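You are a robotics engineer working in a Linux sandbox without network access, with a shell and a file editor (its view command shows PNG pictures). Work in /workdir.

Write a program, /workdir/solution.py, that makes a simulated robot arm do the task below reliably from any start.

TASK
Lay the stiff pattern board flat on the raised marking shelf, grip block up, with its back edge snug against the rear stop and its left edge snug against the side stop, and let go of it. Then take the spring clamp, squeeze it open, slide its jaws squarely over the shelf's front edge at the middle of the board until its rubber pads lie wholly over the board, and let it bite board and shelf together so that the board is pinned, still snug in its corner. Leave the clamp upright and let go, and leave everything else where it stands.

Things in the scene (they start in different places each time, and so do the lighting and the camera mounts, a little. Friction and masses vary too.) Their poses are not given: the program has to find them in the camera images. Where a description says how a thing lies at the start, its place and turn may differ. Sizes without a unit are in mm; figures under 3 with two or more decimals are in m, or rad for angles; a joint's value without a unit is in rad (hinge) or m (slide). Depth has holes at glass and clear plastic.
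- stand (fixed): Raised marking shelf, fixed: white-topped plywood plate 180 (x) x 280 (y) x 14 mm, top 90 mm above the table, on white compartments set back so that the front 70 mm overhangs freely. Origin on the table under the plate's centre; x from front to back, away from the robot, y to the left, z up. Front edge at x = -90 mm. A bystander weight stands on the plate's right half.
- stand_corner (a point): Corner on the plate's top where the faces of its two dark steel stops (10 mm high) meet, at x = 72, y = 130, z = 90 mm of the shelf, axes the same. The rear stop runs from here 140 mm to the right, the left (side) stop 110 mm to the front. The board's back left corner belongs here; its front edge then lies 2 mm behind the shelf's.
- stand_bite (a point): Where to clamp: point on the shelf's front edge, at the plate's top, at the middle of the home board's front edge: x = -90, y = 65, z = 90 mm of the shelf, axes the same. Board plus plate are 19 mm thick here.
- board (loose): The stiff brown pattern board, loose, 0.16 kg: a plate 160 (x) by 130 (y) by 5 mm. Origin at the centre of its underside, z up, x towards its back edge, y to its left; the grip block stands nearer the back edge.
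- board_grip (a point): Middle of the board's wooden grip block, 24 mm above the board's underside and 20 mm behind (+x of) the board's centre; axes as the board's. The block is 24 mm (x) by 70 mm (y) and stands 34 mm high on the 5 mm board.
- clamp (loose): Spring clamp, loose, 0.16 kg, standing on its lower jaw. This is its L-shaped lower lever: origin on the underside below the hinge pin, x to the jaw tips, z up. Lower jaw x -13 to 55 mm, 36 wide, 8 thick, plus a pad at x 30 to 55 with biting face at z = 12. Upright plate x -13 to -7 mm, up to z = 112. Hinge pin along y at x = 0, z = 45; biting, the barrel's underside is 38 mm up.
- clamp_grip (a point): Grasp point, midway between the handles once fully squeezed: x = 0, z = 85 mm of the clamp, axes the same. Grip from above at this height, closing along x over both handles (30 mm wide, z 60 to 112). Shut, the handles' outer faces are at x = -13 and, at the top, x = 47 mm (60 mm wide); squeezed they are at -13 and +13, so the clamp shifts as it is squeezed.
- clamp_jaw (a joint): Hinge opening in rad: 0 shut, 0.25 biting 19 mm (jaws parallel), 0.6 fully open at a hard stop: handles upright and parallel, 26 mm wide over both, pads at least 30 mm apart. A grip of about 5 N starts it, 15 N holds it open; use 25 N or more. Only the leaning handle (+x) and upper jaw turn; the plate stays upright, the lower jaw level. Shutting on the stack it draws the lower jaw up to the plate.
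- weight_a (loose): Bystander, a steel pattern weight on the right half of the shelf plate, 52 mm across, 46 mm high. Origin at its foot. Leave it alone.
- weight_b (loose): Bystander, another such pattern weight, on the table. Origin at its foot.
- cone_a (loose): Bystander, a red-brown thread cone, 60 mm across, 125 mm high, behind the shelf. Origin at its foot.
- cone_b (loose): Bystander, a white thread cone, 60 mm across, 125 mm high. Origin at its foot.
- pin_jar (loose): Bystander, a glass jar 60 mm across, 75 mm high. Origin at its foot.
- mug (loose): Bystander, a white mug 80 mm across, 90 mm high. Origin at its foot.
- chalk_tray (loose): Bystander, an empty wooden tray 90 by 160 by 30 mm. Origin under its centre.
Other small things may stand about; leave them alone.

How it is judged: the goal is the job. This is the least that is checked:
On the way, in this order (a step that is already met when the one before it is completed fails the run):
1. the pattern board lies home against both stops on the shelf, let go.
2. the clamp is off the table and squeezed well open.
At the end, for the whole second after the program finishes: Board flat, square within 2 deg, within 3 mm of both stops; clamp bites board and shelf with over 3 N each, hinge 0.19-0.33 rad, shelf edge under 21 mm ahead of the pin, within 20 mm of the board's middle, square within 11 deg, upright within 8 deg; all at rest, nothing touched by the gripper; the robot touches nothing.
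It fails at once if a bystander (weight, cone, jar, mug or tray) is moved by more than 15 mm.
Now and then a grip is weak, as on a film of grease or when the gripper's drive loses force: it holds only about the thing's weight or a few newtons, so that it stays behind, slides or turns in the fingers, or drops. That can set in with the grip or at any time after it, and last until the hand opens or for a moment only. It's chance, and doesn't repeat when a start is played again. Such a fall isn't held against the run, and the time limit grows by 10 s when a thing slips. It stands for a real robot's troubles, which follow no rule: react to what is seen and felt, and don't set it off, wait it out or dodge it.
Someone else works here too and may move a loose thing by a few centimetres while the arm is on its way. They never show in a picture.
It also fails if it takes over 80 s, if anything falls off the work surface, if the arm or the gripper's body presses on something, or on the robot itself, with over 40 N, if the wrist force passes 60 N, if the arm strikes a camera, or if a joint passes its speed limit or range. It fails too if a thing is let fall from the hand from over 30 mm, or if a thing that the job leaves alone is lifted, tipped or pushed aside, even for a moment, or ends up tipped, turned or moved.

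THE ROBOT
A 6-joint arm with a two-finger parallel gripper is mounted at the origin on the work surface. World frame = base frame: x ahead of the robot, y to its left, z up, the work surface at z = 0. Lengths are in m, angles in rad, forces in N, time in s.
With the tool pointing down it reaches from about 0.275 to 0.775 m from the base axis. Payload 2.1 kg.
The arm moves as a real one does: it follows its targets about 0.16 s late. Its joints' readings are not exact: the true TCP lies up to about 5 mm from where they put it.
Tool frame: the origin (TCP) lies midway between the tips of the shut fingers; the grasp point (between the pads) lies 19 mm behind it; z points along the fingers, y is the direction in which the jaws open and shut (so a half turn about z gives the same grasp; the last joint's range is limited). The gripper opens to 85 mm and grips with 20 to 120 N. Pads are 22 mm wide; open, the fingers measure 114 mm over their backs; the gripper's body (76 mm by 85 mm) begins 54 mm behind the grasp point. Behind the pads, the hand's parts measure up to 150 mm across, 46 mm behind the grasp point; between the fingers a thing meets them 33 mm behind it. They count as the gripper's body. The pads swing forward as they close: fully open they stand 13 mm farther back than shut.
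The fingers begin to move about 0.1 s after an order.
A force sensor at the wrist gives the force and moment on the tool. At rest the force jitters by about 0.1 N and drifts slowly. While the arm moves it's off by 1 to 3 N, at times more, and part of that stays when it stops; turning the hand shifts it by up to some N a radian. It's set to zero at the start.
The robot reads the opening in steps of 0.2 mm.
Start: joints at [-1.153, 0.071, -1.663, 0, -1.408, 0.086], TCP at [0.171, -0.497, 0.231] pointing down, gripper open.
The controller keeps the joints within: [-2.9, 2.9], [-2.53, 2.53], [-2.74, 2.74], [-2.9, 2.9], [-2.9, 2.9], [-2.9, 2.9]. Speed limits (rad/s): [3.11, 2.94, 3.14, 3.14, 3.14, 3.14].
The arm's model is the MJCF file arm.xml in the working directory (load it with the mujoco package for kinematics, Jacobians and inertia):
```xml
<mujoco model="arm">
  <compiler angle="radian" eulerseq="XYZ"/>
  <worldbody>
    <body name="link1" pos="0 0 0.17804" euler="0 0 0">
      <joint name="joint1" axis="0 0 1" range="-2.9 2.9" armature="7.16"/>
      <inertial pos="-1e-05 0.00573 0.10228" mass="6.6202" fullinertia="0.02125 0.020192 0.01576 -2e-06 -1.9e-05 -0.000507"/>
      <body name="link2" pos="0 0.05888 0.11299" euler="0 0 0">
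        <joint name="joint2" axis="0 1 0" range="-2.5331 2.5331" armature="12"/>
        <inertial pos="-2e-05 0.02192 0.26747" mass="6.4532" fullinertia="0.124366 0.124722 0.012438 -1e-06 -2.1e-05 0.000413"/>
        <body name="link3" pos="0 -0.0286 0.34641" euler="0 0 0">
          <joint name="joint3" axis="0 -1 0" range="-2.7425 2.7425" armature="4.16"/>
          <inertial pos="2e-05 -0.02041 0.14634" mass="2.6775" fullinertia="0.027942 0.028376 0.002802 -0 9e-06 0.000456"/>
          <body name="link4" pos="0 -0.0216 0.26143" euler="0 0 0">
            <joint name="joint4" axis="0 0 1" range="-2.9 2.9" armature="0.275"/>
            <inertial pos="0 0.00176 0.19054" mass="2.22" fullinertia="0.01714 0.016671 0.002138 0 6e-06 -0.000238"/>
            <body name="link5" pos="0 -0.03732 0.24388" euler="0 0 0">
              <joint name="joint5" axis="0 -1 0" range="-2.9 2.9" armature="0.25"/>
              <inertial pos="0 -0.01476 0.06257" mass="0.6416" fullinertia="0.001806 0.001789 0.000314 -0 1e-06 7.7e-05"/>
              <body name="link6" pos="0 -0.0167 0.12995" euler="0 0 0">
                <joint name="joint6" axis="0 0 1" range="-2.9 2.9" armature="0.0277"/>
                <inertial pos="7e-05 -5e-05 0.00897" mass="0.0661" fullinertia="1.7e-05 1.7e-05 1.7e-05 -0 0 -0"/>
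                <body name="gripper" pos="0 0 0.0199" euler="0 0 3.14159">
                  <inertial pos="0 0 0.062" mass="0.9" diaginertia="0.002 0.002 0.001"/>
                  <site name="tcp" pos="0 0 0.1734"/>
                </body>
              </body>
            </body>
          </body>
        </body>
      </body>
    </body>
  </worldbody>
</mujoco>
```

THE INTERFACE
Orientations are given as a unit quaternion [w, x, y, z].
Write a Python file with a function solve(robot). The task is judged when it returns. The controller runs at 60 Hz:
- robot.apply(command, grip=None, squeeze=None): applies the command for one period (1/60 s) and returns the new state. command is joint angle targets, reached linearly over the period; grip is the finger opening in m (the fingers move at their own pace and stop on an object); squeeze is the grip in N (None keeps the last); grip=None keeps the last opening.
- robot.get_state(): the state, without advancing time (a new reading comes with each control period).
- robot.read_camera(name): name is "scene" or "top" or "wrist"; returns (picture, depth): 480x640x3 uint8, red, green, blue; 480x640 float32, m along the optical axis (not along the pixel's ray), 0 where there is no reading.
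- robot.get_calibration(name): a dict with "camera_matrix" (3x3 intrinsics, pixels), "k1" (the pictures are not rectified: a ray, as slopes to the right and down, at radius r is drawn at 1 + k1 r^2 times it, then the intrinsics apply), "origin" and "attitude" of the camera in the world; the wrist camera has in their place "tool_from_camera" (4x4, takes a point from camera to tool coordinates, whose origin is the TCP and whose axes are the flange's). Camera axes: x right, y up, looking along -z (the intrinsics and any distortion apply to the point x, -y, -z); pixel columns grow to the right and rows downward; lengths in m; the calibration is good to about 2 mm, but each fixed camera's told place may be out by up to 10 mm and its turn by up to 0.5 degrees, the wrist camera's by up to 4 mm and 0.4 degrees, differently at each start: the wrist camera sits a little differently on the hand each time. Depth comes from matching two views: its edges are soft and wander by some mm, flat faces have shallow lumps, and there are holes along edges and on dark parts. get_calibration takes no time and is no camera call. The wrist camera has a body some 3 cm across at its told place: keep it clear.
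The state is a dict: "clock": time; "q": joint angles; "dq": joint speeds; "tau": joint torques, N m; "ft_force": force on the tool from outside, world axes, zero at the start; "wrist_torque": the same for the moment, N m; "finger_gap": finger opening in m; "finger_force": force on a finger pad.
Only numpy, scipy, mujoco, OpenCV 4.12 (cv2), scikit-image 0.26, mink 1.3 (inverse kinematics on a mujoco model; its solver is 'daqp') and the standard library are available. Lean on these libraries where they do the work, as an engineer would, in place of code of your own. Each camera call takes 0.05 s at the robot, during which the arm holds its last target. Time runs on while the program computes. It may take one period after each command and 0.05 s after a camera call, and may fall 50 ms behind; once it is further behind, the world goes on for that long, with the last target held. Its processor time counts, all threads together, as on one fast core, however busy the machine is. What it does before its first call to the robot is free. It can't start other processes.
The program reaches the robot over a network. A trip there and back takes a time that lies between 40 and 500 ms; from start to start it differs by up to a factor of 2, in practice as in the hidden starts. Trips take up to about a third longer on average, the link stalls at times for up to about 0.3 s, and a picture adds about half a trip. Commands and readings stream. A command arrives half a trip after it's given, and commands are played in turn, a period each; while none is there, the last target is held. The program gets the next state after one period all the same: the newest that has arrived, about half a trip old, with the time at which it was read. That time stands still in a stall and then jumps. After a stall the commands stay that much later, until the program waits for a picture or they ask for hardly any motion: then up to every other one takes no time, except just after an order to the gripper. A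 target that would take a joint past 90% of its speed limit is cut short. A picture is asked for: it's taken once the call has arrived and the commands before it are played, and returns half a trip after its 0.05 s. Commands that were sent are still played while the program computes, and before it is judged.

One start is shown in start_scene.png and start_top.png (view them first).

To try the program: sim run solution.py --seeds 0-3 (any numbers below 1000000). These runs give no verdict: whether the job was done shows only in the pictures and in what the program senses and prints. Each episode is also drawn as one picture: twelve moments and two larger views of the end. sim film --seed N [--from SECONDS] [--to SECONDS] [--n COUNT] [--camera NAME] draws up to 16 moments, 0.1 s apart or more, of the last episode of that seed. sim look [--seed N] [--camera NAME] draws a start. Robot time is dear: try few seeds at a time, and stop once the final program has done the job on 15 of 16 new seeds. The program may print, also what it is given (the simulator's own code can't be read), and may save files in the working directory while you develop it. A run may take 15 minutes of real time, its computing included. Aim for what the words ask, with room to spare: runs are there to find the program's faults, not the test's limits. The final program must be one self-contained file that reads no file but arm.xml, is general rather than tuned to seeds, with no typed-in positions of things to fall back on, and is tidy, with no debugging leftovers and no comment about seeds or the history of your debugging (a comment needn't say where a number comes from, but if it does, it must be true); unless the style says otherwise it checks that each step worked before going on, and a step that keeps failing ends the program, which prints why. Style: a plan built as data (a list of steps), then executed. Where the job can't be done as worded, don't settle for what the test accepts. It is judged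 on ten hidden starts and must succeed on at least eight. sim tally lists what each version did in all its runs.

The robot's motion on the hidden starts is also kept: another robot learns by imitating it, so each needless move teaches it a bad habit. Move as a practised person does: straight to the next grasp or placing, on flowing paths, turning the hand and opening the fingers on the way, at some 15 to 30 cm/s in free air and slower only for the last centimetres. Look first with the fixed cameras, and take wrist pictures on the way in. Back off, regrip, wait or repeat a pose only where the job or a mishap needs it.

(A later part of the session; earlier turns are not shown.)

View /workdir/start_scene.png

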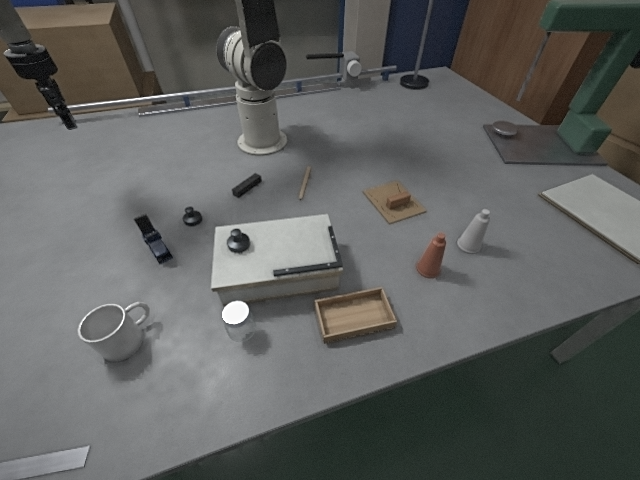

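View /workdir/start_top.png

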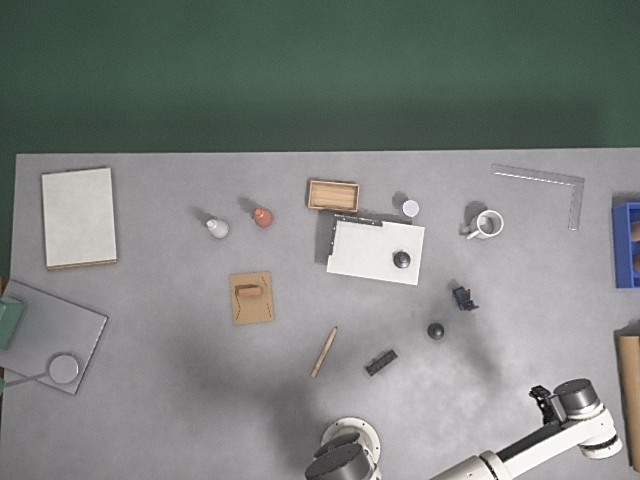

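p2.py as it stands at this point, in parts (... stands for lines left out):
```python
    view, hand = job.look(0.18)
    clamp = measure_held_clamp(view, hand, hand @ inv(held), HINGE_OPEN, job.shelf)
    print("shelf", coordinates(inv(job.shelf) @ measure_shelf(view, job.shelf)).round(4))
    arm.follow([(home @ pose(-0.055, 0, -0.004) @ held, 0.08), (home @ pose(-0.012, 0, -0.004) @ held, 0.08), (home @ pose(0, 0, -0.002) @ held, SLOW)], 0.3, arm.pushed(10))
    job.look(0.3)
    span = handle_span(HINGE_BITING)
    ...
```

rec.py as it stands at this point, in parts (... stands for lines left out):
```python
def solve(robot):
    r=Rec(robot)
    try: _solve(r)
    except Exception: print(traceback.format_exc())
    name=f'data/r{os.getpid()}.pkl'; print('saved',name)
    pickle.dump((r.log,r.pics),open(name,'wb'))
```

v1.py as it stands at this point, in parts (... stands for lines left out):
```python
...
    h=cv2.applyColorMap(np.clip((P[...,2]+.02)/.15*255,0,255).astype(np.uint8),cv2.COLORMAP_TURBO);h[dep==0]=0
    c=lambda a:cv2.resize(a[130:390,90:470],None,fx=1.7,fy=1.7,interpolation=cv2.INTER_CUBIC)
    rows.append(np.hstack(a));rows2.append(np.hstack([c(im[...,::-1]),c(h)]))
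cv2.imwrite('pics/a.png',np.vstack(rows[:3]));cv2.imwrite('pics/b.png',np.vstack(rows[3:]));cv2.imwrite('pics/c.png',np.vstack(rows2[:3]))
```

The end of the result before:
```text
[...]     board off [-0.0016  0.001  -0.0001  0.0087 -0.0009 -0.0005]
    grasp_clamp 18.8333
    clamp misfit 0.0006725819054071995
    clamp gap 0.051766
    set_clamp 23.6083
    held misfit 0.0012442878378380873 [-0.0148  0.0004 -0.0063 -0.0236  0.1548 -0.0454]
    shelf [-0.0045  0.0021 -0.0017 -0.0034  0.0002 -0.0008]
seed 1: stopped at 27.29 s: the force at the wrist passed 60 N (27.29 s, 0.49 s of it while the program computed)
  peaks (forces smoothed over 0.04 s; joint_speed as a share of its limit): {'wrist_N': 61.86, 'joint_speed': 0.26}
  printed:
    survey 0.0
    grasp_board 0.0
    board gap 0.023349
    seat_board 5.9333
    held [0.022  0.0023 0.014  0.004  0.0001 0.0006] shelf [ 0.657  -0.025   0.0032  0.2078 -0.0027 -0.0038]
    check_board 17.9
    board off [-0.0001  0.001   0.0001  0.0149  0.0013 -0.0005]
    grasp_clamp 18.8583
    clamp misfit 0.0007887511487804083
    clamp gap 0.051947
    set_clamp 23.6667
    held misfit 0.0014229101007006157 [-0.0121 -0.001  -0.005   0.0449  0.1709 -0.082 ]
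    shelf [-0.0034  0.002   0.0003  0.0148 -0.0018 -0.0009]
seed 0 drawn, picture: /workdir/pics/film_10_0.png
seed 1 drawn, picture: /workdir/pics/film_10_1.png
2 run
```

```bash
cd /workdir; ls data; sim film --seed 0 --from 21.5 --to 27.6 --n 12 --camera wrist
```

View /workdir/pics/film_10_0.png

```text
e3307.pkl
e3308.pkl
g0_916.pkl
g1_913.pkl
g2_915.pkl
g3_911.pkl
g4_1664.pkl
g5_1667.pkl
picture: /workdir/pics/part_0_0.png
```

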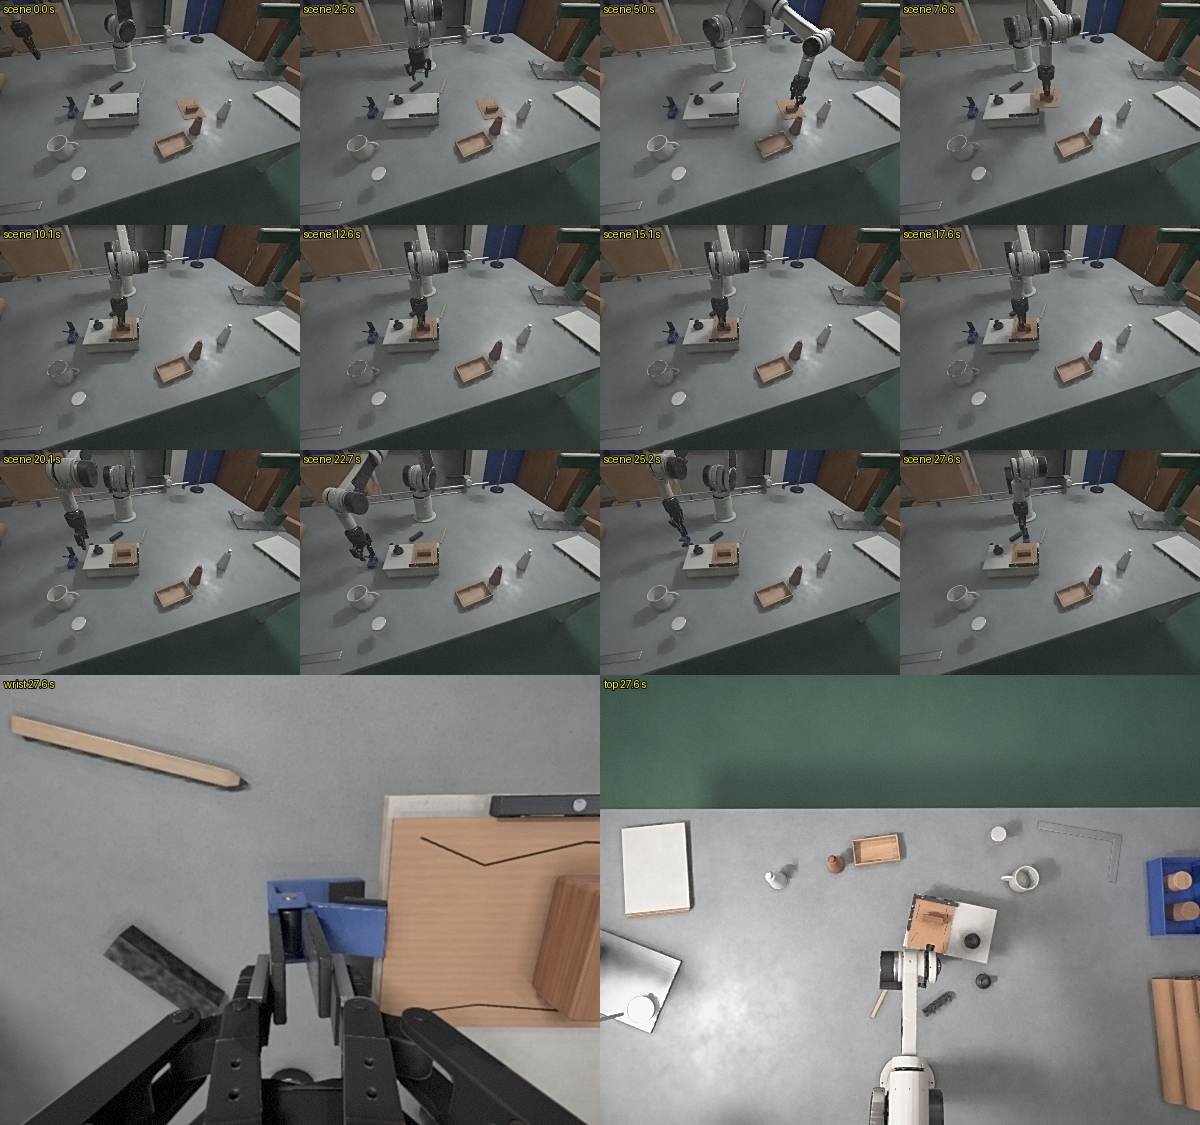

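```bash
cd /workdir; python - <<'E'
s=open('p2.py').read()
s=s.replace('''    arm.follow([(home @ pose(-0.055''','''    raise Mishap("stop")
    arm.follow([(home @ pose(-0.055''')
open('p2.py','w').write(s)
s=open('rec.py').read()
s=s.replace("except Exception","except BaseException")
open('rec.py','w').write(s)
E
cat p1.py p2.py rec.py > dev.py; sim run dev.py --seeds 1
cat > lg.py <<'E'
import sys,pickle,glob,os,numpy as np,mujoco,cv2
m=mujoco.MjModel.from_xml_path('arm.xml');d=mujoco.MjData(m)
def fk(q): d.qpos[:]=q;mujoco.mj_kinematics(m,d);return d.site_xpos[0].copy()
f=max(glob.glob('data/r*'),key=os.path.getmtime) if sys.argv[1]=='-' else f'data/r{sys.argv[1]}.pkl'
log,pics=pickle.load(open(f,'rb'))
np.set_printoptions(suppress=True,linewidth=200,formatter={'float':lambda x:f'{x:7.1f}'})
if len(sys.argv)>2:
  t0,t1,st=float(sys.argv[2]),float(sys.argv[3]),int(sys.argv[4])
  for q,g,sq,s in log[::st]:
    if t0<=s['clock']<=t1: print(f"{s['clock']:6.2f}",fk(q)*1000,fk(s['q'])*1000,s['ft_force'],f"g {g*1000:4.1f} {s['finger_gap']*1000:5.1f} ff {s['finger_force']:5.1f}")
else:
  ims=[p[1][0][...,::-1].copy() for p in pics if p[0]=='wrist']
  for i,p in zip(ims,[p for p in pics if p[0]=='wrist']): cv2.putText(i,f"{p[4]['clock']:.1f}",(5,25),0,.8,(0,255,255),2)
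  while len(ims)%3: ims.append(ims[0]*0)
  cv2.imwrite('pics/a.png',np.vstack([np.hstack(ims[i:i+3]) for i in range(0,len(ims),3)]))
E
python lg.py - 4.5 26 5; python lg.py -
```

View /workdir/pics/a.png

```text
seed 1: ran (27.7 s, 0.57 s of it while the program computed)
  peaks (forces smoothed over 0.04 s; joint_speed as a share of its limit): {'wrist_N': 25.66, 'joint_speed': 0.26}
  printed:
    survey 0.0
    grasp_board 0.0
    board gap 0.023349
    seat_board 5.9417
    held [ 0.022   0.0021  0.0142  0.0035 -0.0005  0.0009] shelf [ 0.657  -0.0252  0.0031  0.2068 -0.0029 -0.0027]
    check_board 18.0167
    board off [-0.0018 -0.0004 -0.0057  0.0193  0.0024 -0.0576]
    grasp_clamp 18.9583
    clamp misfit 0.0007459166222479396
    clamp gap 0.051947
    set_clamp 23.775
    held misfit 0.0013803288843895556 [-0.0171 -0.0026 -0.0028  0.0447  0.2284 -0.0986]
    shelf [-0.0047 -0.0044 -0.0021  0.0173  0.0006 -0.0585]
    Traceback (most recent call last):
      File "/workdir/dev.py", line 761, in solve
        try: _solve(r)
             ~~~~~~^^^
      File "/workdir/dev.py", line 746, in solve
        step(job)
        ~~~~^^^^^
      File "/workdir/dev.py", line 721, in set_clamp
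        raise Mishap("stop")
    program.Mishap: stop
    
    saved data/r7368.pkl
seed 1 drawn, picture: /workdir/pics/film_11_1.png
1 run
  4.53 [  583.4   380.0   103.0] [  583.2   379.9   104.2] [   -0.1     0.8    -0.1] g 60.0  59.9 ff   0.0
  4.61 [  583.6   380.1   101.8] [  583.4   380.1   104.4] [   -0.4     0.8    -0.0] g 60.0  59.9 ff   0.0
  4.67 [  584.5   380.3    96.0] [  583.5   380.1   104.2] [   -0.4     0.6    -0.1] g 60.0  59.9 ff   0.0
  4.77 [  586.3   380.8    84.3] [  583.4   380.1   103.4] [   -0.3     1.0     0.2] g 60.0  59.9 ff   0.0
  4.84 [  588.2   381.3    69.7] [  583.6   380.2   101.8] [   -0.4     0.9     0.5] g 60.0  59.9 ff   0.0
  4.94 [  589.4   381.7    56.8] [  585.3   381.1    95.7] [   -0.4     0.8     1.0] g 60.0  59.9 ff   0.0
  5.02 [  589.7   381.7    45.9] [  587.0   381.6    86.2] [   -0.5     0.6     1.3] g 60.0  59.9 ff   0.0
  5.11 [  589.8   381.8    35.8] [  588.3   381.6    70.4] [   -0.2     1.0     0.1] g 60.0  59.9 ff   0.0
  5.18 [  589.8   381.8    26.6] [  588.7   381.3    57.7] [   -0.3     0.9     0.2] g 60.0  59.9 ff   0.0
  5.27 [  589.8   381.8    20.0] [  589.1   381.3    46.3] [   -0.2     1.0    -0.6] g 60.0  59.9 ff   0.0
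  5.36 [  589.8   381.8    17.3] [  589.5   381.6    35.9] [   -0.4     0.4     0.0] g 60.0  59.9 ff   0.0
  5.44 [  589.8   381.8    16.8] [  589.6   381.6    27.5] [   -0.2     0.9    -0.2] g 60.0  59.9 ff   0.0
  5.53 [  589.8   381.8    16.8] [  589.5   381.5    21.2] [   -0.1     0.8    -0.1] g  0.0  59.9 ff   0.0
  5.61 [  589.8   381.8    16.8] [  589.5   381.5    18.0] [   -0.6     1.0    -0.3] g  0.0  59.9 ff   0.0
  5.67 [  589.8   381.8    16.8] [  589.7   381.7    17.4] [   -0.4     1.0    -0.0] g  0.0  59.9 ff   0.0
  5.75 [  589.8   381.8    16.8] [  589.9   381.9    17.4] [   -0.4     1.0    -0.0] g  0.0  51.8 ff   0.0
  5.86 [  589.8   381.8    16.8] [  590.0   381.9    17.4] [   -0.4     0.8     0.0] g  0.0  35.5 ff   0.0
  5.94 [  589.8   381.8    16.8] [  590.0   381.9    17.5] [   -7.6    -0.0    25.3] g  0.0  23.3 ff  37.0
  6.03 [  589.8   381.8    17.0] [  590.1   382.0    17.5] [   -2.3     1.4    10.3] g  0.0  23.2 ff  41.7
  6.09 [  589.8   381.8    19.4] [  590.1   382.0    17.5] [   -2.3     1.5    10.3] g  0.0  23.2 ff  41.7
  6.18 [  589.8   381.8    26.9] [  590.1   382.0    17.5] [   -2.3     1.5    10.4] g  0.0  23.2 ff  41.7
  6.27 [  589.8   381.8    39.8] [  590.1   381.9    17.6] [   -0.2     1.1    -1.4] g  0.0  23.2 ff  40.3
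  6.35 [  589.8   381.5    56.7] [  588.8   381.1    19.3] [   -0.8     0.8    -3.1] g  0.0  23.2 ff  40.2
  6.44 [  590.1   379.4    76.5] [  588.6   380.9    27.0] [   -0.1     1.1    -2.7] g  0.0  23.2 ff  40.2
  6.53 [  590.8   373.8    97.8] [  589.0   381.2    38.8] [   -0.2     0.7    -2.8] g  0.0  23.2 ff  40.2
  6.61 [  591.9   365.1   119.2] [  589.4   381.1    55.1] [   -0.7     1.2    -3.1] g  0.0  23.2 ff  40.2
  6.68 [  593.2   354.9   140.0] [  589.9   379.5    72.4] [   -1.2     0.7    -2.3] g  0.0  23.2 ff  40.2
  6.78 [  594.9   342.5   157.9] [  590.7   374.3    95.2] [   -1.0     1.7    -2.5] g  0.0  23.2 ff  40.2
  6.86 [  597.0   325.7   168.9] [  591.9   366.5   116.6] [   -0.2     2.0    -2.2] g  0.0  23.2 ff  40.2
  6.94 [  599.8   304.7   172.6] [  593.4   356.7   137.4] [   -1.0     1.7    -1.3] g  0.0  23.2 ff  40.2
  7.02 [  602.7   281.8   173.0] [  595.4   346.0   153.9] [   -0.7     1.4    -1.1] g  0.0  23.2 ff  40.2
  7.11 [  605.8   258.6   173.0] [  598.3   328.8   167.7] [   -0.8     2.7    -0.4] g  0.0  23.2 ff  40.2
  7.17 [  608.8   235.5   173.0] [  600.3   313.0   172.4] [   -1.1     1.9    -1.4] g  0.0  23.2 ff  40.2
  7.28 [  611.8   212.4   173.0] [  603.1   286.0   174.7] [   -0.3     0.2    -2.1] g  0.0  23.2 ff  40.2
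  7.36 [  614.8   189.3   172.2] [  606.0   262.9   175.1] [   -1.6     0.9    -1.3] g  0.0  23.2 ff  40.2
  7.42 [  617.7   166.5   169.6] [  608.1   246.6   175.2] [   -0.4     0.8    -2.0] g  0.0  23.2 ff  40.2
  7.53 [  620.7   144.0   164.8] [  612.1   216.5   175.2] [   -1.0     0.5    -2.1] g  0.0  23.2 ff  40.2
  7.61 [  623.6   121.6   158.9] [  615.2   193.5   174.4] [   -0.7     0.8    -2.2] g  0.0  23.2 ff  40.2
  7.69 [  626.5    99.3   152.9] [  618.3   170.7   172.0] [   -0.7     0.2    -1.4] g  0.0  23.2 ff  40.2
  7.78 [  629.4    76.9   146.9] [  621.2   148.1   167.7] [   -0.6     0.5    -1.0] g  0.0  23.2 ff  40.2
  7.86 [  632.2    55.1   141.0] [  624.1   125.7   162.1] [   -1.0     1.2    -2.1] g  0.0  23.2 ff  40.2
  7.92 [  634.5    37.5   136.3] [  626.4   107.7   157.7] [   -0.7     0.4    -1.3] g  0.0  23.2 ff  40.2
  8.03 [  635.7    27.9   133.7] [  630.1    81.0   151.2] [   -0.8     2.0    -1.4] g  0.0  23.2 ff  40.2
  8.08 [  636.1    25.4   133.0] [  632.0    65.8   147.2] [   -0.8     0.7    -1.7] g  0.0  23.2 ff  40.2
  8.19 [  636.1    25.3   133.0] [  634.8    41.8   140.6] [   -0.4     0.5    -2.6] g  0.0  23.2 ff  40.2
  8.28 [  636.1    25.3   133.0] [  636.0    30.9   137.3] [   -0.7    -0.2    -1.9] g  0.0  23.2 ff  40.2
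  8.35 [  636.1    25.3   133.0] [  636.3    27.0   135.6] [   -0.6     0.3    -2.0] g  0.0  23.2 ff  40.2
  8.76 [  636.2    25.4   132.9] [  636.2    26.1   133.4] [   -0.5     1.0    -1.7] g  0.0  23.2 ff  40.2
  8.82 [  637.6    26.4   131.6] [  636.1    25.9   133.3] [   -0.6     0.8    -1.7] g  0.0  23.2 ff  40.2
  8.92 [  642.2    29.7   127.6] [  636.1    25.6   133.1] [   -0.7     1.0    -1.7] g  0.0  23.2 ff  40.2
  9.01 [  648.1    33.9   122.2] [  636.3    25.6   132.3] [   -1.0     0.8    -1.9] g  0.0  23.2 ff  40.2
  9.09 [  651.5    36.5   117.8] [  638.4    26.6   130.7] [   -1.1     0.3    -1.7] g  0.0  23.2 ff  40.2
  9.17 [  652.5    37.6   114.3] [  642.4    29.1   128.0] [   -0.8     0.5    -1.4] g  0.0  23.2 ff  40.2
  9.25 [  653.0    38.2   111.2] [  647.2    32.9   122.8] [    0.1     1.1    -1.5] g  0.0  23.2 ff  40.2
  9.34 [  653.3    38.7   109.0] [  650.2    36.0   116.7] [   -0.5     0.8    -2.0] g  0.0  23.2 ff  40.2
  9.43 [  653.4    38.8   108.3] [  651.5    37.4   113.0] [   -0.5     1.0    -2.2] g  0.0  23.2 ff  40.2
  9.50 [  653.4    38.9   108.2] [  652.3    38.0   111.0] [   -0.4     0.9    -2.0] g  0.0  23.2 ff  40.2
  9.58 [  653.4    38.9   108.2] [  653.0    38.5   109.6] [   -0.5     1.1    -1.6] g  0.0  23.2 ff  40.2
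  9.68 [  653.4    38.9   108.2] [  653.3    38.7   108.8] [   -0.3     0.9    -1.8] g  0.0  23.2 ff  40.2
  9.73 [  653.4    38.9   108.2] [  653.4    38.7   108.6] [   -0.4     0.9    -1.6] g  0.0  23.2 ff  40.2
  9.83 [  653.4    38.9   108.2] [  653.4    38.8   108.6] [   -0.5     0.9    -1.6] g  0.0  23.2 ff  40.2
  9.92 [  653.5    38.9   108.2] [  653.4    38.8   108.5] [   -0.6     0.8    -1.7] g  0.0  23.2 ff  40.2
 10.01 [  653.8    38.9   108.2] [  653.5    38.8   108.4] [   -0.5     0.9    -1.7] g  0.0  23.2 ff  40.2
 10.08 [  654.1    39.0   108.2] [  653.5    38.8   108.4] [   -0.5     0.8    -1.6] g  0.0  23.2 ff  40.2
 10.17 [  654.5    39.1   108.2] [  653.6    38.9   108.3] [   -0.6     0.9    -1.5] g  0.0  23.2 ff  40.2
 10.26 [  654.8    39.1   108.2] [  654.0    38.9   108.3] [   -0.4     0.8    -1.7] g  0.0  23.2 ff  40.2
 10.34 [  655.1    39.2   108.2] [  654.4    39.0   108.3] [   -0.4     0.8    -1.8] g  0.0  23.2 ff  40.2
 10.43 [  655.4    39.3   108.2] [  654.7    39.1   108.2] [   -0.5     0.8    -1.7] g  0.0  23.2 ff  40.2
 10.49 [  655.8    39.3   108.2] [  654.9    39.1   108.2] [   -0.5     0.8    -1.8] g  0.0  23.2 ff  40.2
 10.57 [  656.1    39.4   108.2] [  655.1    39.2   108.2] [   -0.5     0.9    -1.8] g  0.0  23.2 ff  40.2
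 10.68 [  656.4    39.5   108.2] [  655.5    39.3   108.2] [   -0.5     0.8    -1.8] g  0.0  23.2 ff  40.2
 10.75 [  656.7    39.5   108.2] [  655.7    39.3   108.2] [   -0.4     0.9    -1.8] g  0.0  23.2 ff  40.2
 10.83 [  657.1    39.6   108.2] [  656.1    39.4   108.2] [   -0.5     0.9    -1.8] g  0.0  23.2 ff  40.2
 10.92 [  657.4    39.7   108.2] [  656.4    39.5   108.2] [   -0.4     0.9    -1.8] g  0.0  23.2 ff  40.2
 11.01 [  657.7    39.8   108.2] [  656.7    39.5   108.2] [   -0.5     0.8    -1.9] g  0.0  23.2 ff  40.2
 11.07 [  658.0    39.8   108.2] [  657.0    39.6   108.2] [   -0.5     0.8    -1.8] g  0.0  23.2 ff  40.2
 11.18 [  658.4    39.9   108.2] [  657.3    39.6   108.2] [   -1.3     0.6    -1.6] g  0.0  23.2 ff  40.2
 11.26 [  658.7    40.0   108.2] [  657.3    39.7   108.2] [   -3.0     0.3    -1.1] g  0.0  23.2 ff  40.2
 11.32 [  659.0    40.0   108.2] [  657.3    39.7   108.1] [   -4.8    -0.0    -0.6] g  0.0  23.2 ff  40.2
 11.43 [  659.4    40.1   108.2] [  657.4    39.7   108.0] [   -7.3    -0.4     0.1] g  0.0  23.2 ff  40.4
 11.51 [  659.5    40.1   108.2] [  657.4    39.7   107.9] [   -8.8    -0.8     0.6] g  0.0  23.2 ff  40.5
 11.57 [  659.5    40.1   108.2] [  657.4    39.6   107.9] [  -10.0    -0.9     0.8] g  0.0  23.2 ff  40.6
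 11.68 [  659.5    40.1   108.2] [  657.4    39.6   107.8] [  -12.4    -1.1     2.8] g  0.0  23.2 ff  40.8
 11.75 [  659.5    40.1   108.2] [  657.4    39.6   107.9] [  -13.3    -0.9     3.4] g  0.0  23.2 ff  40.9
 11.84 [  659.5    40.1   108.2] [  657.5    39.6   107.9] [  -13.6    -1.2     3.3] g  0.0  23.2 ff  40.9
 11.92 [  658.7    40.0   108.2] [  657.5    39.7   107.9] [  -13.7    -1.0     3.2] g  0.0  23.2 ff  40.9
 11.99 [  656.0    39.4   108.2] [  657.4    39.7   107.9] [  -13.5    -1.2     3.2] g  0.0  23.2 ff  40.9
 12.08 [  653.7    38.9   108.2] [  657.5    39.6   107.9] [  -13.4    -1.1     3.3] g  0.0  23.2 ff  40.9
 12.17 [  653.4    38.9   108.2] [  657.4    39.6   107.7] [   -5.3     0.5     1.2] g  0.0  23.2 ff  40.6
 12.25 [  653.4    38.9   108.2] [  656.5    39.5   107.7] [   -0.2     1.0    -1.8] g  0.0  23.2 ff  40.3
 12.33 [  653.4    38.9   108.2] [  654.5    39.3   108.1] [   -0.5     0.5    -1.8] g  0.0  23.2 ff  40.3
 12.41 [  653.4    38.9   108.2] [  654.0    39.2   108.5] [   -0.6     0.7    -1.6] g  0.0  23.2 ff  40.3
 12.51 [  653.4    38.9   108.2] [  653.7    39.2   108.5] [   -0.5     0.9    -1.6] g  0.0  23.2 ff  40.3
 12.58 [  653.3    39.2   108.2] [  653.6    39.2   108.2] [   -0.4     0.9    -1.8] g  0.0  23.2 ff  40.3
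 12.68 [  653.3    39.5   108.2] [  653.5    39.1   108.1] [   -0.4     1.0    -1.6] g  0.0  23.2 ff  40.3
 12.76 [  653.2    39.8   108.2] [  653.4    39.1   108.1] [   -0.5     1.0    -1.6] g  0.0  23.2 ff  40.3
 12.83 [  653.1    40.2   108.2] [  653.4    39.1   108.1] [   -0.5     0.9    -1.7] g  0.0  23.2 ff  40.3
 12.93 [  653.1    40.5   108.2] [  653.3    39.1   108.2] [   -0.4     0.8    -1.6] g  0.0  23.2 ff  40.3
 13.00 [  653.0    40.8   108.2] [  653.3    39.3   108.2] [   -0.4     0.7    -1.6] g  0.0  23.2 ff  40.3
 13.09 [  652.9    41.1   108.2] [  653.2    39.7   108.2] [   -0.3     1.1    -1.8] g  0.0  23.2 ff  40.3
 13.16 [  652.9    41.5   108.2] [  653.1    40.1   108.2] [   -0.6     0.8    -1.7] g  0.0  23.2 ff  40.3
 13.25 [  652.8    41.8   108.2] [  653.0    40.6   108.2] [   -0.3     0.9    -1.7] g  0.0  23.2 ff  40.3
 13.34 [  652.7    42.1   108.2] [  652.9    41.0   108.2] [   -0.3     0.9    -1.7] g  0.0  23.2 ff  40.3
 13.42 [  652.7    42.4   108.2] [  652.9    41.3   108.2] [   -0.4     0.7    -1.8] g  0.0  23.2 ff  40.3
 13.50 [  652.6    42.8   108.2] [  652.8    41.7   108.2] [   -0.4     0.8    -1.7] g  0.0  23.2 ff  40.3
 13.57 [  652.5    43.1   108.2] [  652.8    42.0   108.2] [   -0.4     0.8    -1.7] g  0.0  23.2 ff  40.3
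 13.67 [  652.5    43.4   108.2] [  652.7    42.3   108.2] [   -0.2     0.8    -1.8] g  0.0  23.2 ff  40.3
 13.76 [  652.4    43.7   108.2] [  652.6    42.7   108.2] [   -0.4     0.8    -1.8] g  0.0  23.2 ff  40.3
 13.84 [  652.3    44.1   108.2] [  652.5    43.0   108.2] [   -0.3     0.8    -2.1] g  0.0  23.2 ff  40.3
 13.93 [  652.2    44.4   108.2] [  652.5    43.3   108.2] [   -0.1    -1.5    -1.4] g  0.0  23.2 ff  40.3
 14.00 [  652.2    44.7   108.2] [  652.5    43.3   108.3] [    0.2    -2.4    -1.6] g  0.0  23.2 ff  40.3
 14.09 [  652.1    45.0   108.2] [  652.5    43.4   108.4] [    0.4    -4.2    -1.1] g  0.0  23.2 ff  40.3
 14.18 [  652.0    45.4   108.2] [  652.5    43.4   108.4] [    0.7    -5.7    -0.8] g  0.0  23.2 ff  40.4
 14.26 [  652.0    45.7   108.2] [  652.5    43.4   108.5] [    0.9    -7.1    -0.7] g  0.0  23.2 ff  40.4
 14.34 [  652.0    45.7   108.2] [  652.5    43.4   108.5] [    1.0    -8.0    -0.5] g  0.0  23.2 ff  40.4
 14.43 [  652.0    45.7   108.2] [  652.5    43.5   108.6] [    1.3    -9.2    -0.5] g  0.0  23.2 ff  40.4
 14.50 [  652.0    45.7   108.2] [  652.4    43.5   108.6] [    1.3    -9.7    -0.6] g  0.0  23.2 ff  40.4
 14.57 [  652.0    45.7   108.2] [  652.4    43.5   108.6] [    1.4    -9.9    -0.5] g  0.0  23.2 ff  40.4
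 14.68 [  652.0    45.5   108.2] [  652.4    43.5   108.6] [    1.5    -9.9    -0.6] g  0.0  23.2 ff  40.4
 14.76 [  652.5    43.4   108.2] [  652.4    43.5   108.6] [    1.4    -9.8    -0.5] g  0.0  23.2 ff  40.4
 14.83 [  653.1    40.3   108.2] [  652.4    43.5   108.6] [    1.4    -9.9    -0.5] g  0.0  23.2 ff  40.4
 14.91 [  653.4    38.9   108.2] [  652.4    43.4   108.6] [    1.5    -6.9    -1.4] g  0.0  23.2 ff  40.3
 15.00 [  653.4    38.9   108.2] [  652.4    43.2   108.4] [   -0.4     1.0    -1.8] g  0.0  23.2 ff  40.2
 15.09 [  653.4    38.9   108.2] [  652.9    41.5   108.5] [   -0.4     0.5    -1.6] g  0.0  23.2 ff  40.2
 15.18 [  653.4    38.9   108.2] [  653.3    40.0   108.5] [   -0.4     0.6    -1.9] g  0.0  23.2 ff  40.2
 15.26 [  653.4    38.9   108.2] [  653.4    39.4   108.3] [   -0.4     0.9    -2.1] g  0.0  23.2 ff  40.2
 15.34 [  653.4    38.9   108.1] [  653.3    39.2   108.2] [   -0.4     0.9    -2.1] g  0.0  23.2 ff  40.2
 15.43 [  653.4    38.9   107.8] [  653.4    39.1   108.2] [   -0.3     0.8    -1.9] g  0.0  23.2 ff  40.2
 15.51 [  653.4    38.8   107.4] [  653.4    39.1   108.2] [   -0.4     1.0    -1.9] g  0.0  23.2 ff  40.2
 15.53 [  653.4    38.8   107.1] [  653.4    39.1   108.2] [   -0.4     0.9    -2.0] g  0.0  23.2 ff  40.2
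 15.68 [  653.4    38.8   106.8] [  653.3    38.9   107.9] [   -0.5     0.9    -2.0] g  0.0  23.2 ff  40.2
 15.76 [  653.4    38.8   106.4] [  653.3    38.9   107.7] [   -0.5     1.0    -2.1] g  0.0  23.2 ff  40.2
 15.84 [  653.4    38.8   106.1] [  653.5    38.9   107.6] [   -0.9     0.9    -0.6] g  0.0  23.2 ff  40.4
 15.93 [  653.4    38.8   105.8] [  653.6    38.9   107.5] [   -1.7     0.9     1.9] g  0.0  23.2 ff  40.8
 15.99 [  653.4    38.8   105.4] [  653.7    38.9   107.5] [   -2.7     0.6     5.2] g  0.0  23.2 ff  41.2
 16.09 [  653.4    38.8   105.4] [  653.8    38.9   107.5] [   -3.8     0.5     8.3] g  0.0  23.2 ff  41.6
 16.17 [  653.4    38.8   105.4] [  653.9    38.9   107.5] [   -4.3     0.6    10.7] g  0.0  23.2 ff  41.9
 16.24 [  653.4    38.8   105.4] [  653.9    39.0   107.5] [   -5.4     0.6    13.0] g  0.0  23.2 ff  42.1
 16.33 [  653.4    38.8   105.4] [  653.9    39.0   107.5] [   -5.9     0.6    14.1] g  0.0  23.2 ff  42.2
 16.43 [  653.4    38.8   105.5] [  653.9    38.9   107.5] [   -6.2     0.5    14.4] g  0.0  23.2 ff  42.3
 16.51 [  653.4    38.8   106.9] [  653.9    38.9   107.5] [   -6.3     0.6    14.6] g  0.0  23.2 ff  42.3
 16.59 [  653.4    38.9   108.2] [  653.9    38.9   107.5] [   -6.3     0.6    14.6] g  0.0  23.2 ff  42.3
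 16.68 [  653.4    38.9   108.2] [  653.9    38.9   107.5] [   -6.2     0.6    14.4] g  0.0  23.2 ff  42.3
 16.76 [  653.4    38.9   108.2] [  653.9    38.9   107.5] [   -1.8     0.5     7.5] g  0.0  23.2 ff  41.5
 16.84 [  653.4    38.9   108.2] [  653.9    38.9   107.5] [    0.2     0.5     4.9] g  0.0  23.2 ff  41.2
 16.93 [  653.4    38.9   108.2] [  653.8    38.9   107.5] [    1.0     1.1     3.3] g  0.0  23.2 ff  40.9
 17.00 [  653.4    38.9   108.2] [  653.6    38.9   107.5] [    0.8     1.0     3.1] g  0.0  23.2 ff  40.9
 17.09 [  653.8    39.4   108.2] [  653.4    38.9   107.5] [    0.1     0.8     0.5] g  0.0  23.2 ff  40.5
 17.17 [  654.6    40.7   108.0] [  653.3    38.9   107.6] [   -0.3     0.8    -0.7] g  0.0  23.2 ff  40.4
 17.26 [  655.5    42.0   107.9] [  653.2    38.9   107.6] [   -0.5     0.7    -1.4] g  0.0  23.2 ff  40.3
 17.34 [  656.3    43.2   107.8] [  653.6    39.0   108.1] [   -0.7     0.5    -2.4] g  0.0  23.2 ff  40.2
 17.41 [  656.5    43.6   107.7] [  654.5    39.8   108.5] [   -0.6     0.5    -2.0] g  0.0  23.2 ff  40.2
 17.51 [  656.5    43.6   107.7] [  655.6    41.5   108.4] [   -0.4     0.7    -2.1] g  0.0  23.2 ff  40.2
 17.58 [  656.5    43.6   107.7] [  656.1    42.7   107.9] [   -0.3     0.9    -2.0] g  0.0  23.2 ff  40.2
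 17.68 [  656.5    43.6   107.7] [  656.3    43.4   107.6] [   -0.7     0.6    -1.2] g  0.0  23.2 ff  40.3
 17.76 [  656.5    43.6   107.7] [  656.4    43.5   107.7] [   -0.5     0.9    -1.8] g  0.0  23.2 ff  40.2
 17.84 [  656.5    43.6   107.7] [  656.4    43.5   107.7] [   -0.5     0.9    -1.9] g 60.0  23.2 ff  40.2
 17.93 [  656.5    43.6   107.7] [  656.5    43.5   107.7] [   -0.5     0.8    -1.9] g 60.0  23.2 ff  40.2
 17.98 [  656.5    43.6   107.7] [  656.5    43.5   107.8] [   -0.7     0.8    -0.3] g 60.0  24.6 ff   0.0
 18.07 [  656.5    43.6   107.8] [  656.6    43.6   107.9] [   -0.5     0.9     0.1] g 60.0  36.6 ff   0.0
 18.18 [  656.5    43.6   109.5] [  656.6    43.6   107.9] [   -0.5     0.8     0.1] g 60.0  52.7 ff   0.0
 18.25 [  656.5    43.6   115.8] [  656.6    43.6   107.9] [   -0.4     0.8     0.1] g 60.0  59.9 ff   0.0
 18.34 [  656.5    43.6   127.6] [  656.5    43.6   108.1] [   -0.3     0.9    -0.1] g 60.0  59.9 ff   0.0
 18.42 [  656.5    43.6   141.4] [  656.0    43.5   109.3] [   -0.5     0.7    -0.7] g 60.0  59.9 ff   0.0
 18.48 [  656.5    43.6   151.9] [  655.7    43.5   113.4] [   -0.7     0.8    -0.6] g 60.0  59.9 ff   0.0
 18.59 [  656.5    43.6   156.8] [  656.1    43.6   127.5] [   -0.7     1.2    -0.6] g 60.0  59.9 ff   0.0
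 18.68 [  656.5    43.6   157.7] [  657.0    43.7   141.0] [   -0.2     0.2     0.4] g 60.0  59.9 ff   0.0
 18.75 [  656.5    43.6   157.7] [  657.4    43.7   150.6] [   -0.5     0.7     1.3] g 60.0  59.9 ff   0.0
 19.14 [  656.4    43.5   157.7] [  656.4    43.6   157.6] [   -0.3     0.6    -0.0] g 82.0  59.9 ff   0.0
 19.23 [  654.9    41.4   157.7] [  656.4    43.6   157.7] [   -0.4     0.6    -0.1] g 82.0  59.9 ff   0.0
 19.31 [  649.1    33.4   157.5] [  656.4    43.6   157.7] [   -0.3     0.6     0.1] g 82.0  62.4 ff   0.0
 19.39 [  638.3    18.6   157.2] [  656.3    43.5   157.7] [    0.2     0.8    -0.0] g 82.0  73.8 ff   0.0
 19.47 [  624.9     0.2   156.7] [  654.3    41.4   157.1] [    0.0     1.5     0.1] g 82.0  81.8 ff   0.0
 19.55 [  611.2   -18.6   156.3] [  648.3    33.8   156.1] [    0.2     1.6    -0.4] g 82.0  82.0 ff   0.0
 19.62 [  597.4   -37.5   155.9] [  639.6    21.7   155.8] [   -0.4     1.5     0.1] g 82.0  82.0 ff   0.0
 19.73 [  583.7   -56.3   155.4] [  625.1     1.0   156.3] [   -0.4     0.9     0.2] g 82.0  82.0 ff   0.0
 19.81 [  569.9   -75.2   155.0] [  611.9   -17.7   156.7] [    0.7     0.1     0.0] g 82.0  82.0 ff   0.0
 19.89 [  556.2   -94.0   154.6] [  598.3   -36.7   156.6] [   -0.3     1.5     0.3] g 82.0  82.0 ff   0.0
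 19.98 [  542.5  -112.9   154.1] [  584.7   -55.6   156.2] [   -0.9     0.8     0.1] g 82.0  82.0 ff   0.0
 20.06 [  528.7  -131.8   153.7] [  570.9   -74.5   155.8] [   -1.5     1.2     0.4] g 82.0  82.0 ff   0.0
 20.14 [  515.0  -150.6   153.3] [  557.4   -93.0   155.4] [   -0.7     1.0     0.5] g 82.0  82.0 ff   0.0
 20.20 [  501.3  -169.5   152.8] [  548.4  -105.5   155.1] [   -0.4     2.0     0.6] g 82.0  82.0 ff   0.0
 20.31 [  487.5  -188.3   152.4] [  531.0  -129.3   154.5] [   -0.4     0.9    -0.4] g 82.0  82.0 ff   0.0
 20.39 [  473.8  -207.2   152.0] [  517.3  -148.1   154.0] [   -0.3     0.4     0.2] g 82.0  82.0 ff   0.0
 20.48 [  460.0  -226.0   151.6] [  503.6  -167.0   153.6] [   -0.0     0.6    -0.4] g 82.0  82.0 ff   0.0
 20.56 [  446.3  -244.9   151.1] [  489.8  -185.8   153.2] [   -0.4     0.8     0.1] g 82.0  82.0 ff   0.0
 20.64 [  432.7  -263.6   150.7] [  476.1  -204.7   152.8] [   -0.9     1.2    -0.0] g 82.0  82.0 ff   0.0
 20.73 [  420.8  -279.8   150.3] [  462.3  -223.5   152.3] [   -0.1     0.5     0.1] g 82.0  82.0 ff   0.0
 20.81 [  413.5  -289.9   150.1] [  448.6  -242.4   151.9] [   -0.9     0.6    -0.1] g 82.0  82.0 ff   0.0
 20.89 [  411.0  -293.4   150.0] [  435.2  -260.7   151.5] [   -1.2    -0.8    -0.0] g 82.0  82.0 ff   0.0
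 20.98 [  410.7  -293.7   150.0] [  423.4  -276.6   151.1] [   -0.9     0.2     0.1] g 82.0  82.0 ff   0.0
 21.25 [  410.7  -293.7   150.0] [  411.3  -293.0   150.4] [   -0.1     0.9    -0.1] g 82.0  82.0 ff   0.0
 21.34 [  410.7  -293.8   149.8] [  411.4  -292.9   150.4] [   -0.2     1.1    -0.1] g 82.0  82.0 ff   0.0
 21.41 [  410.6  -294.7   147.8] [  411.4  -292.9   150.4] [   -0.1     1.0    -0.0] g 82.0  82.0 ff   0.0
 21.50 [  410.3  -297.1   142.6] [  411.3  -293.1   150.3] [   -0.4     1.1     0.1] g 82.0  82.0 ff   0.0
 21.59 [  409.8  -300.8   134.6] [  411.2  -293.7   149.9] [   -0.2     1.1     0.4] g 82.0  82.0 ff   0.0
 21.68 [  409.4  -304.1   125.4] [  411.2  -295.0   147.6] [   -0.2     1.2     0.7] g 82.0  82.0 ff   0.0
 21.75 [  409.2  -305.9   115.8] [  410.9  -297.2   143.1] [   -0.2     0.7     0.7] g 82.0  82.0 ff   0.0
 21.83 [  409.2  -306.4   105.9] [  410.2  -300.5   135.3] [   -0.2     0.9     0.9] g 82.0  82.0 ff   0.0
 21.93 [  409.2  -306.4    95.9] [  409.4  -303.8   125.0] [   -0.5     0.4    -0.1] g 82.0  82.0 ff   0.0
 22.01 [  409.2  -306.4    85.9] [  409.0  -305.5   115.3] [   -0.3     0.9    -0.2] g 82.0  82.0 ff   0.0
 22.09 [  409.2  -306.4    76.8] [  408.9  -306.2   105.6] [   -0.0     1.1     0.4] g 82.0  82.0 ff   0.0
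 22.18 [  409.2  -306.4    70.7] [  409.0  -306.3    95.9] [   -0.3     1.3    -0.1] g 82.0  82.0 ff   0.0
 22.25 [  409.2  -306.4    68.2] [  409.1  -306.3    87.2] [    0.3     0.9     0.2] g 82.0  82.0 ff   0.0
 22.33 [  409.2  -306.4    67.9] [  409.0  -306.2    78.4] [   -0.3     0.9     0.2] g 82.0  82.0 ff   0.0
 22.42 [  409.2  -306.4    67.9] [  408.7  -306.1    72.0] [   -0.3     0.7    -0.4] g 78.5  82.0 ff   0.0
 22.50 [  409.2  -306.4    67.9] [  408.8  -306.1    69.0] [   -0.5     0.8     0.1] g 69.6  82.0 ff   0.0
 22.59 [  408.7  -306.4    68.1] [  409.2  -306.3    68.4] [   -0.1     1.0     0.4] g 60.7  81.5 ff   0.0
 22.67 [  404.3  -305.9    70.0] [  409.4  -306.5    68.3] [   -0.3     0.9     0.1] g 51.9  74.2 ff   0.0
 22.76 [  399.9  -305.4    71.4] [  409.3  -306.4    68.2] [    0.0     0.8     0.3] g 43.0  64.3 ff   0.0
 22.84 [  395.5  -305.0    72.5] [  408.0  -306.6    69.1] [    0.9     4.1    36.5] g 34.2  57.6 ff  45.2
 22.93 [  391.5  -304.6    73.2] [  407.4  -307.7    72.8] [    4.6     0.8    22.3] g 25.3  54.5 ff  47.5
 23.00 [  391.5  -304.6    73.2] [  404.0  -307.5    74.4] [    4.2     0.5    21.8] g  0.0  53.4 ff  47.1
 23.07 [  391.5  -304.6    73.2] [  400.0  -307.1    75.3] [    3.9     0.8    21.2] g  0.0  52.7 ff  46.9
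 23.17 [  391.5  -304.6    73.2] [  396.6  -306.9    76.2] [    3.9     0.4    21.2] g  0.0  52.1 ff  46.7
 23.26 [  391.5  -304.6    73.2] [  395.6  -306.8    76.6] [    4.1     0.5    21.2] g  0.0  51.9 ff  46.6
 23.34 [  391.5  -304.6    73.2] [  395.3  -306.8    76.4] [    4.1     0.3    22.1] g  0.0  51.9 ff  48.0
 23.43 [  391.5  -304.6    73.2] [  395.3  -306.7    76.4] [    4.4     0.3    22.4] g  0.0  51.9 ff  48.5
 23.50 [  391.5  -304.6    73.2] [  395.3  -306.7    76.4] [    4.3     0.3    22.4] g  0.0  51.9 ff  48.6
 23.57 [  391.5  -304.6    73.2] [  395.3  -306.7    76.4] [    4.5     0.2    22.5] g  0.0  51.9 ff  48.7
 23.66 [  391.5  -304.6    73.2] [  395.3  -306.7    76.4] [    4.5     0.1    22.5] g  0.0  51.9 ff  48.8
 23.75 [  391.5  -304.6    73.2] [  395.3  -306.7    76.4] [    4.5     0.3    22.5] g  0.0  51.9 ff  48.8
 23.84 [  391.5  -304.6    73.3] [  395.3  -306.7    76.4] [    4.5     0.2    22.5] g  0.0  51.9 ff  48.8
 23.93 [  391.5  -304.6    74.9] [  395.3  -306.7    76.4] [    4.5     0.2    22.5] g  0.0  51.9 ff  48.8
 23.98 [  391.5  -304.6    81.3] [  395.3  -306.7    76.4] [    4.5     0.3    22.5] g  0.0  51.9 ff  48.8
 24.08 [  391.5  -304.6    93.8] [  395.1  -306.6    76.6] [    4.2    -0.0    21.0] g  0.0  51.9 ff  46.7
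 24.18 [  391.5  -304.3   110.6] [  394.0  -305.9    78.5] [    3.8     0.2    20.4] g  0.0  50.9 ff  46.1
 24.26 [  392.5  -300.9   126.7] [  393.3  -305.5    85.0] [    3.9     0.3    19.1] g  0.0  46.3 ff  44.2
 24.34 [  395.4  -290.6   136.7] [  392.0  -304.7    96.8] [   -0.4    -0.6     0.8] g  0.0  34.6 ff  14.4
 24.42 [  400.3  -273.6   139.8] [  390.9  -303.5   108.8] [    1.7    -0.0    -2.7] g  0.0  25.5 ff  47.3
 24.51 [  406.0  -253.8   140.1] [  392.3  -299.2   124.1] [    0.1    -0.3    -1.2] g  0.0  25.5 ff  48.3
 24.59 [  411.7  -233.8   140.1] [  396.0  -289.7   133.9] [   -1.1    -0.5    -0.9] g  0.0  25.5 ff  48.3
 24.67 [  417.4  -213.7   140.2] [  400.5  -275.8   138.1] [   -0.5     0.7    -1.3] g  0.0  25.5 ff  48.3
 24.76 [  423.1  -193.7   140.2] [  406.3  -254.9   139.6] [    0.7     1.2    -2.5] g  0.0  25.5 ff  48.3
 24.82 [  428.8  -173.7   140.3] [  410.8  -239.0   139.9] [   -0.5     1.1    -1.8] g  0.0  25.5 ff  48.3
 24.92 [  434.5  -153.6   140.3] [  417.1  -217.0   140.1] [   -0.5     1.0    -2.0] g  0.0  25.5 ff  48.3
 25.01 [  440.3  -133.6   140.4] [  423.4  -194.9   140.3] [    0.2     0.1    -1.7] g  0.0  25.5 ff  48.3
 25.07 [  446.0  -113.6   140.4] [  427.9  -178.9   140.3] [   -0.0     0.6    -1.1] g  0.0  25.5 ff  48.3
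 25.18 [  451.7   -93.5   140.4] [  434.8  -154.8   140.4] [    0.2     0.9    -1.4] g  0.0  25.5 ff  48.3
 25.26 [  457.4   -73.5   140.5] [  440.5  -134.8   140.4] [   -0.2     0.6    -1.5] g  0.0  25.5 ff  48.3
 25.33 [  463.1   -53.5   140.5] [  445.6  -116.7   140.4] [   -0.4     0.8    -1.4] g  0.0  25.5 ff  48.3
 25.43 [  468.9   -33.4   140.6] [  451.4   -94.6   140.4] [   -1.1     0.9    -1.1] g  0.0  25.5 ff  48.3
 25.51 [  474.3   -14.2   140.6] [  457.0   -74.6   140.5] [   -0.3     0.9    -2.6] g  0.0  25.5 ff  48.3
 25.59 [  478.5     0.5   140.6] [  462.7   -54.6   140.6] [   -0.7     0.7    -1.7] g  0.0  25.5 ff  48.3
 25.67 [  480.6     7.8   140.6] [  467.8   -36.7   140.6] [   -0.0     0.6    -1.9] g  0.0  25.5 ff  48.3
 25.76 [  481.1     9.4   140.7] [  473.5   -16.3   140.6] [   -0.4     1.4    -2.1] g  0.0  25.5 ff  48.3
 25.83 [  481.1     9.4   140.7] [  476.9    -3.2   140.4] [    0.3     1.8    -1.0] g  0.0  25.5 ff  48.3
 25.92 [  481.1     9.4   140.7] [  479.2     5.3   140.2] [    0.1     1.7    -1.5] g  0.0  25.5 ff  48.3
```

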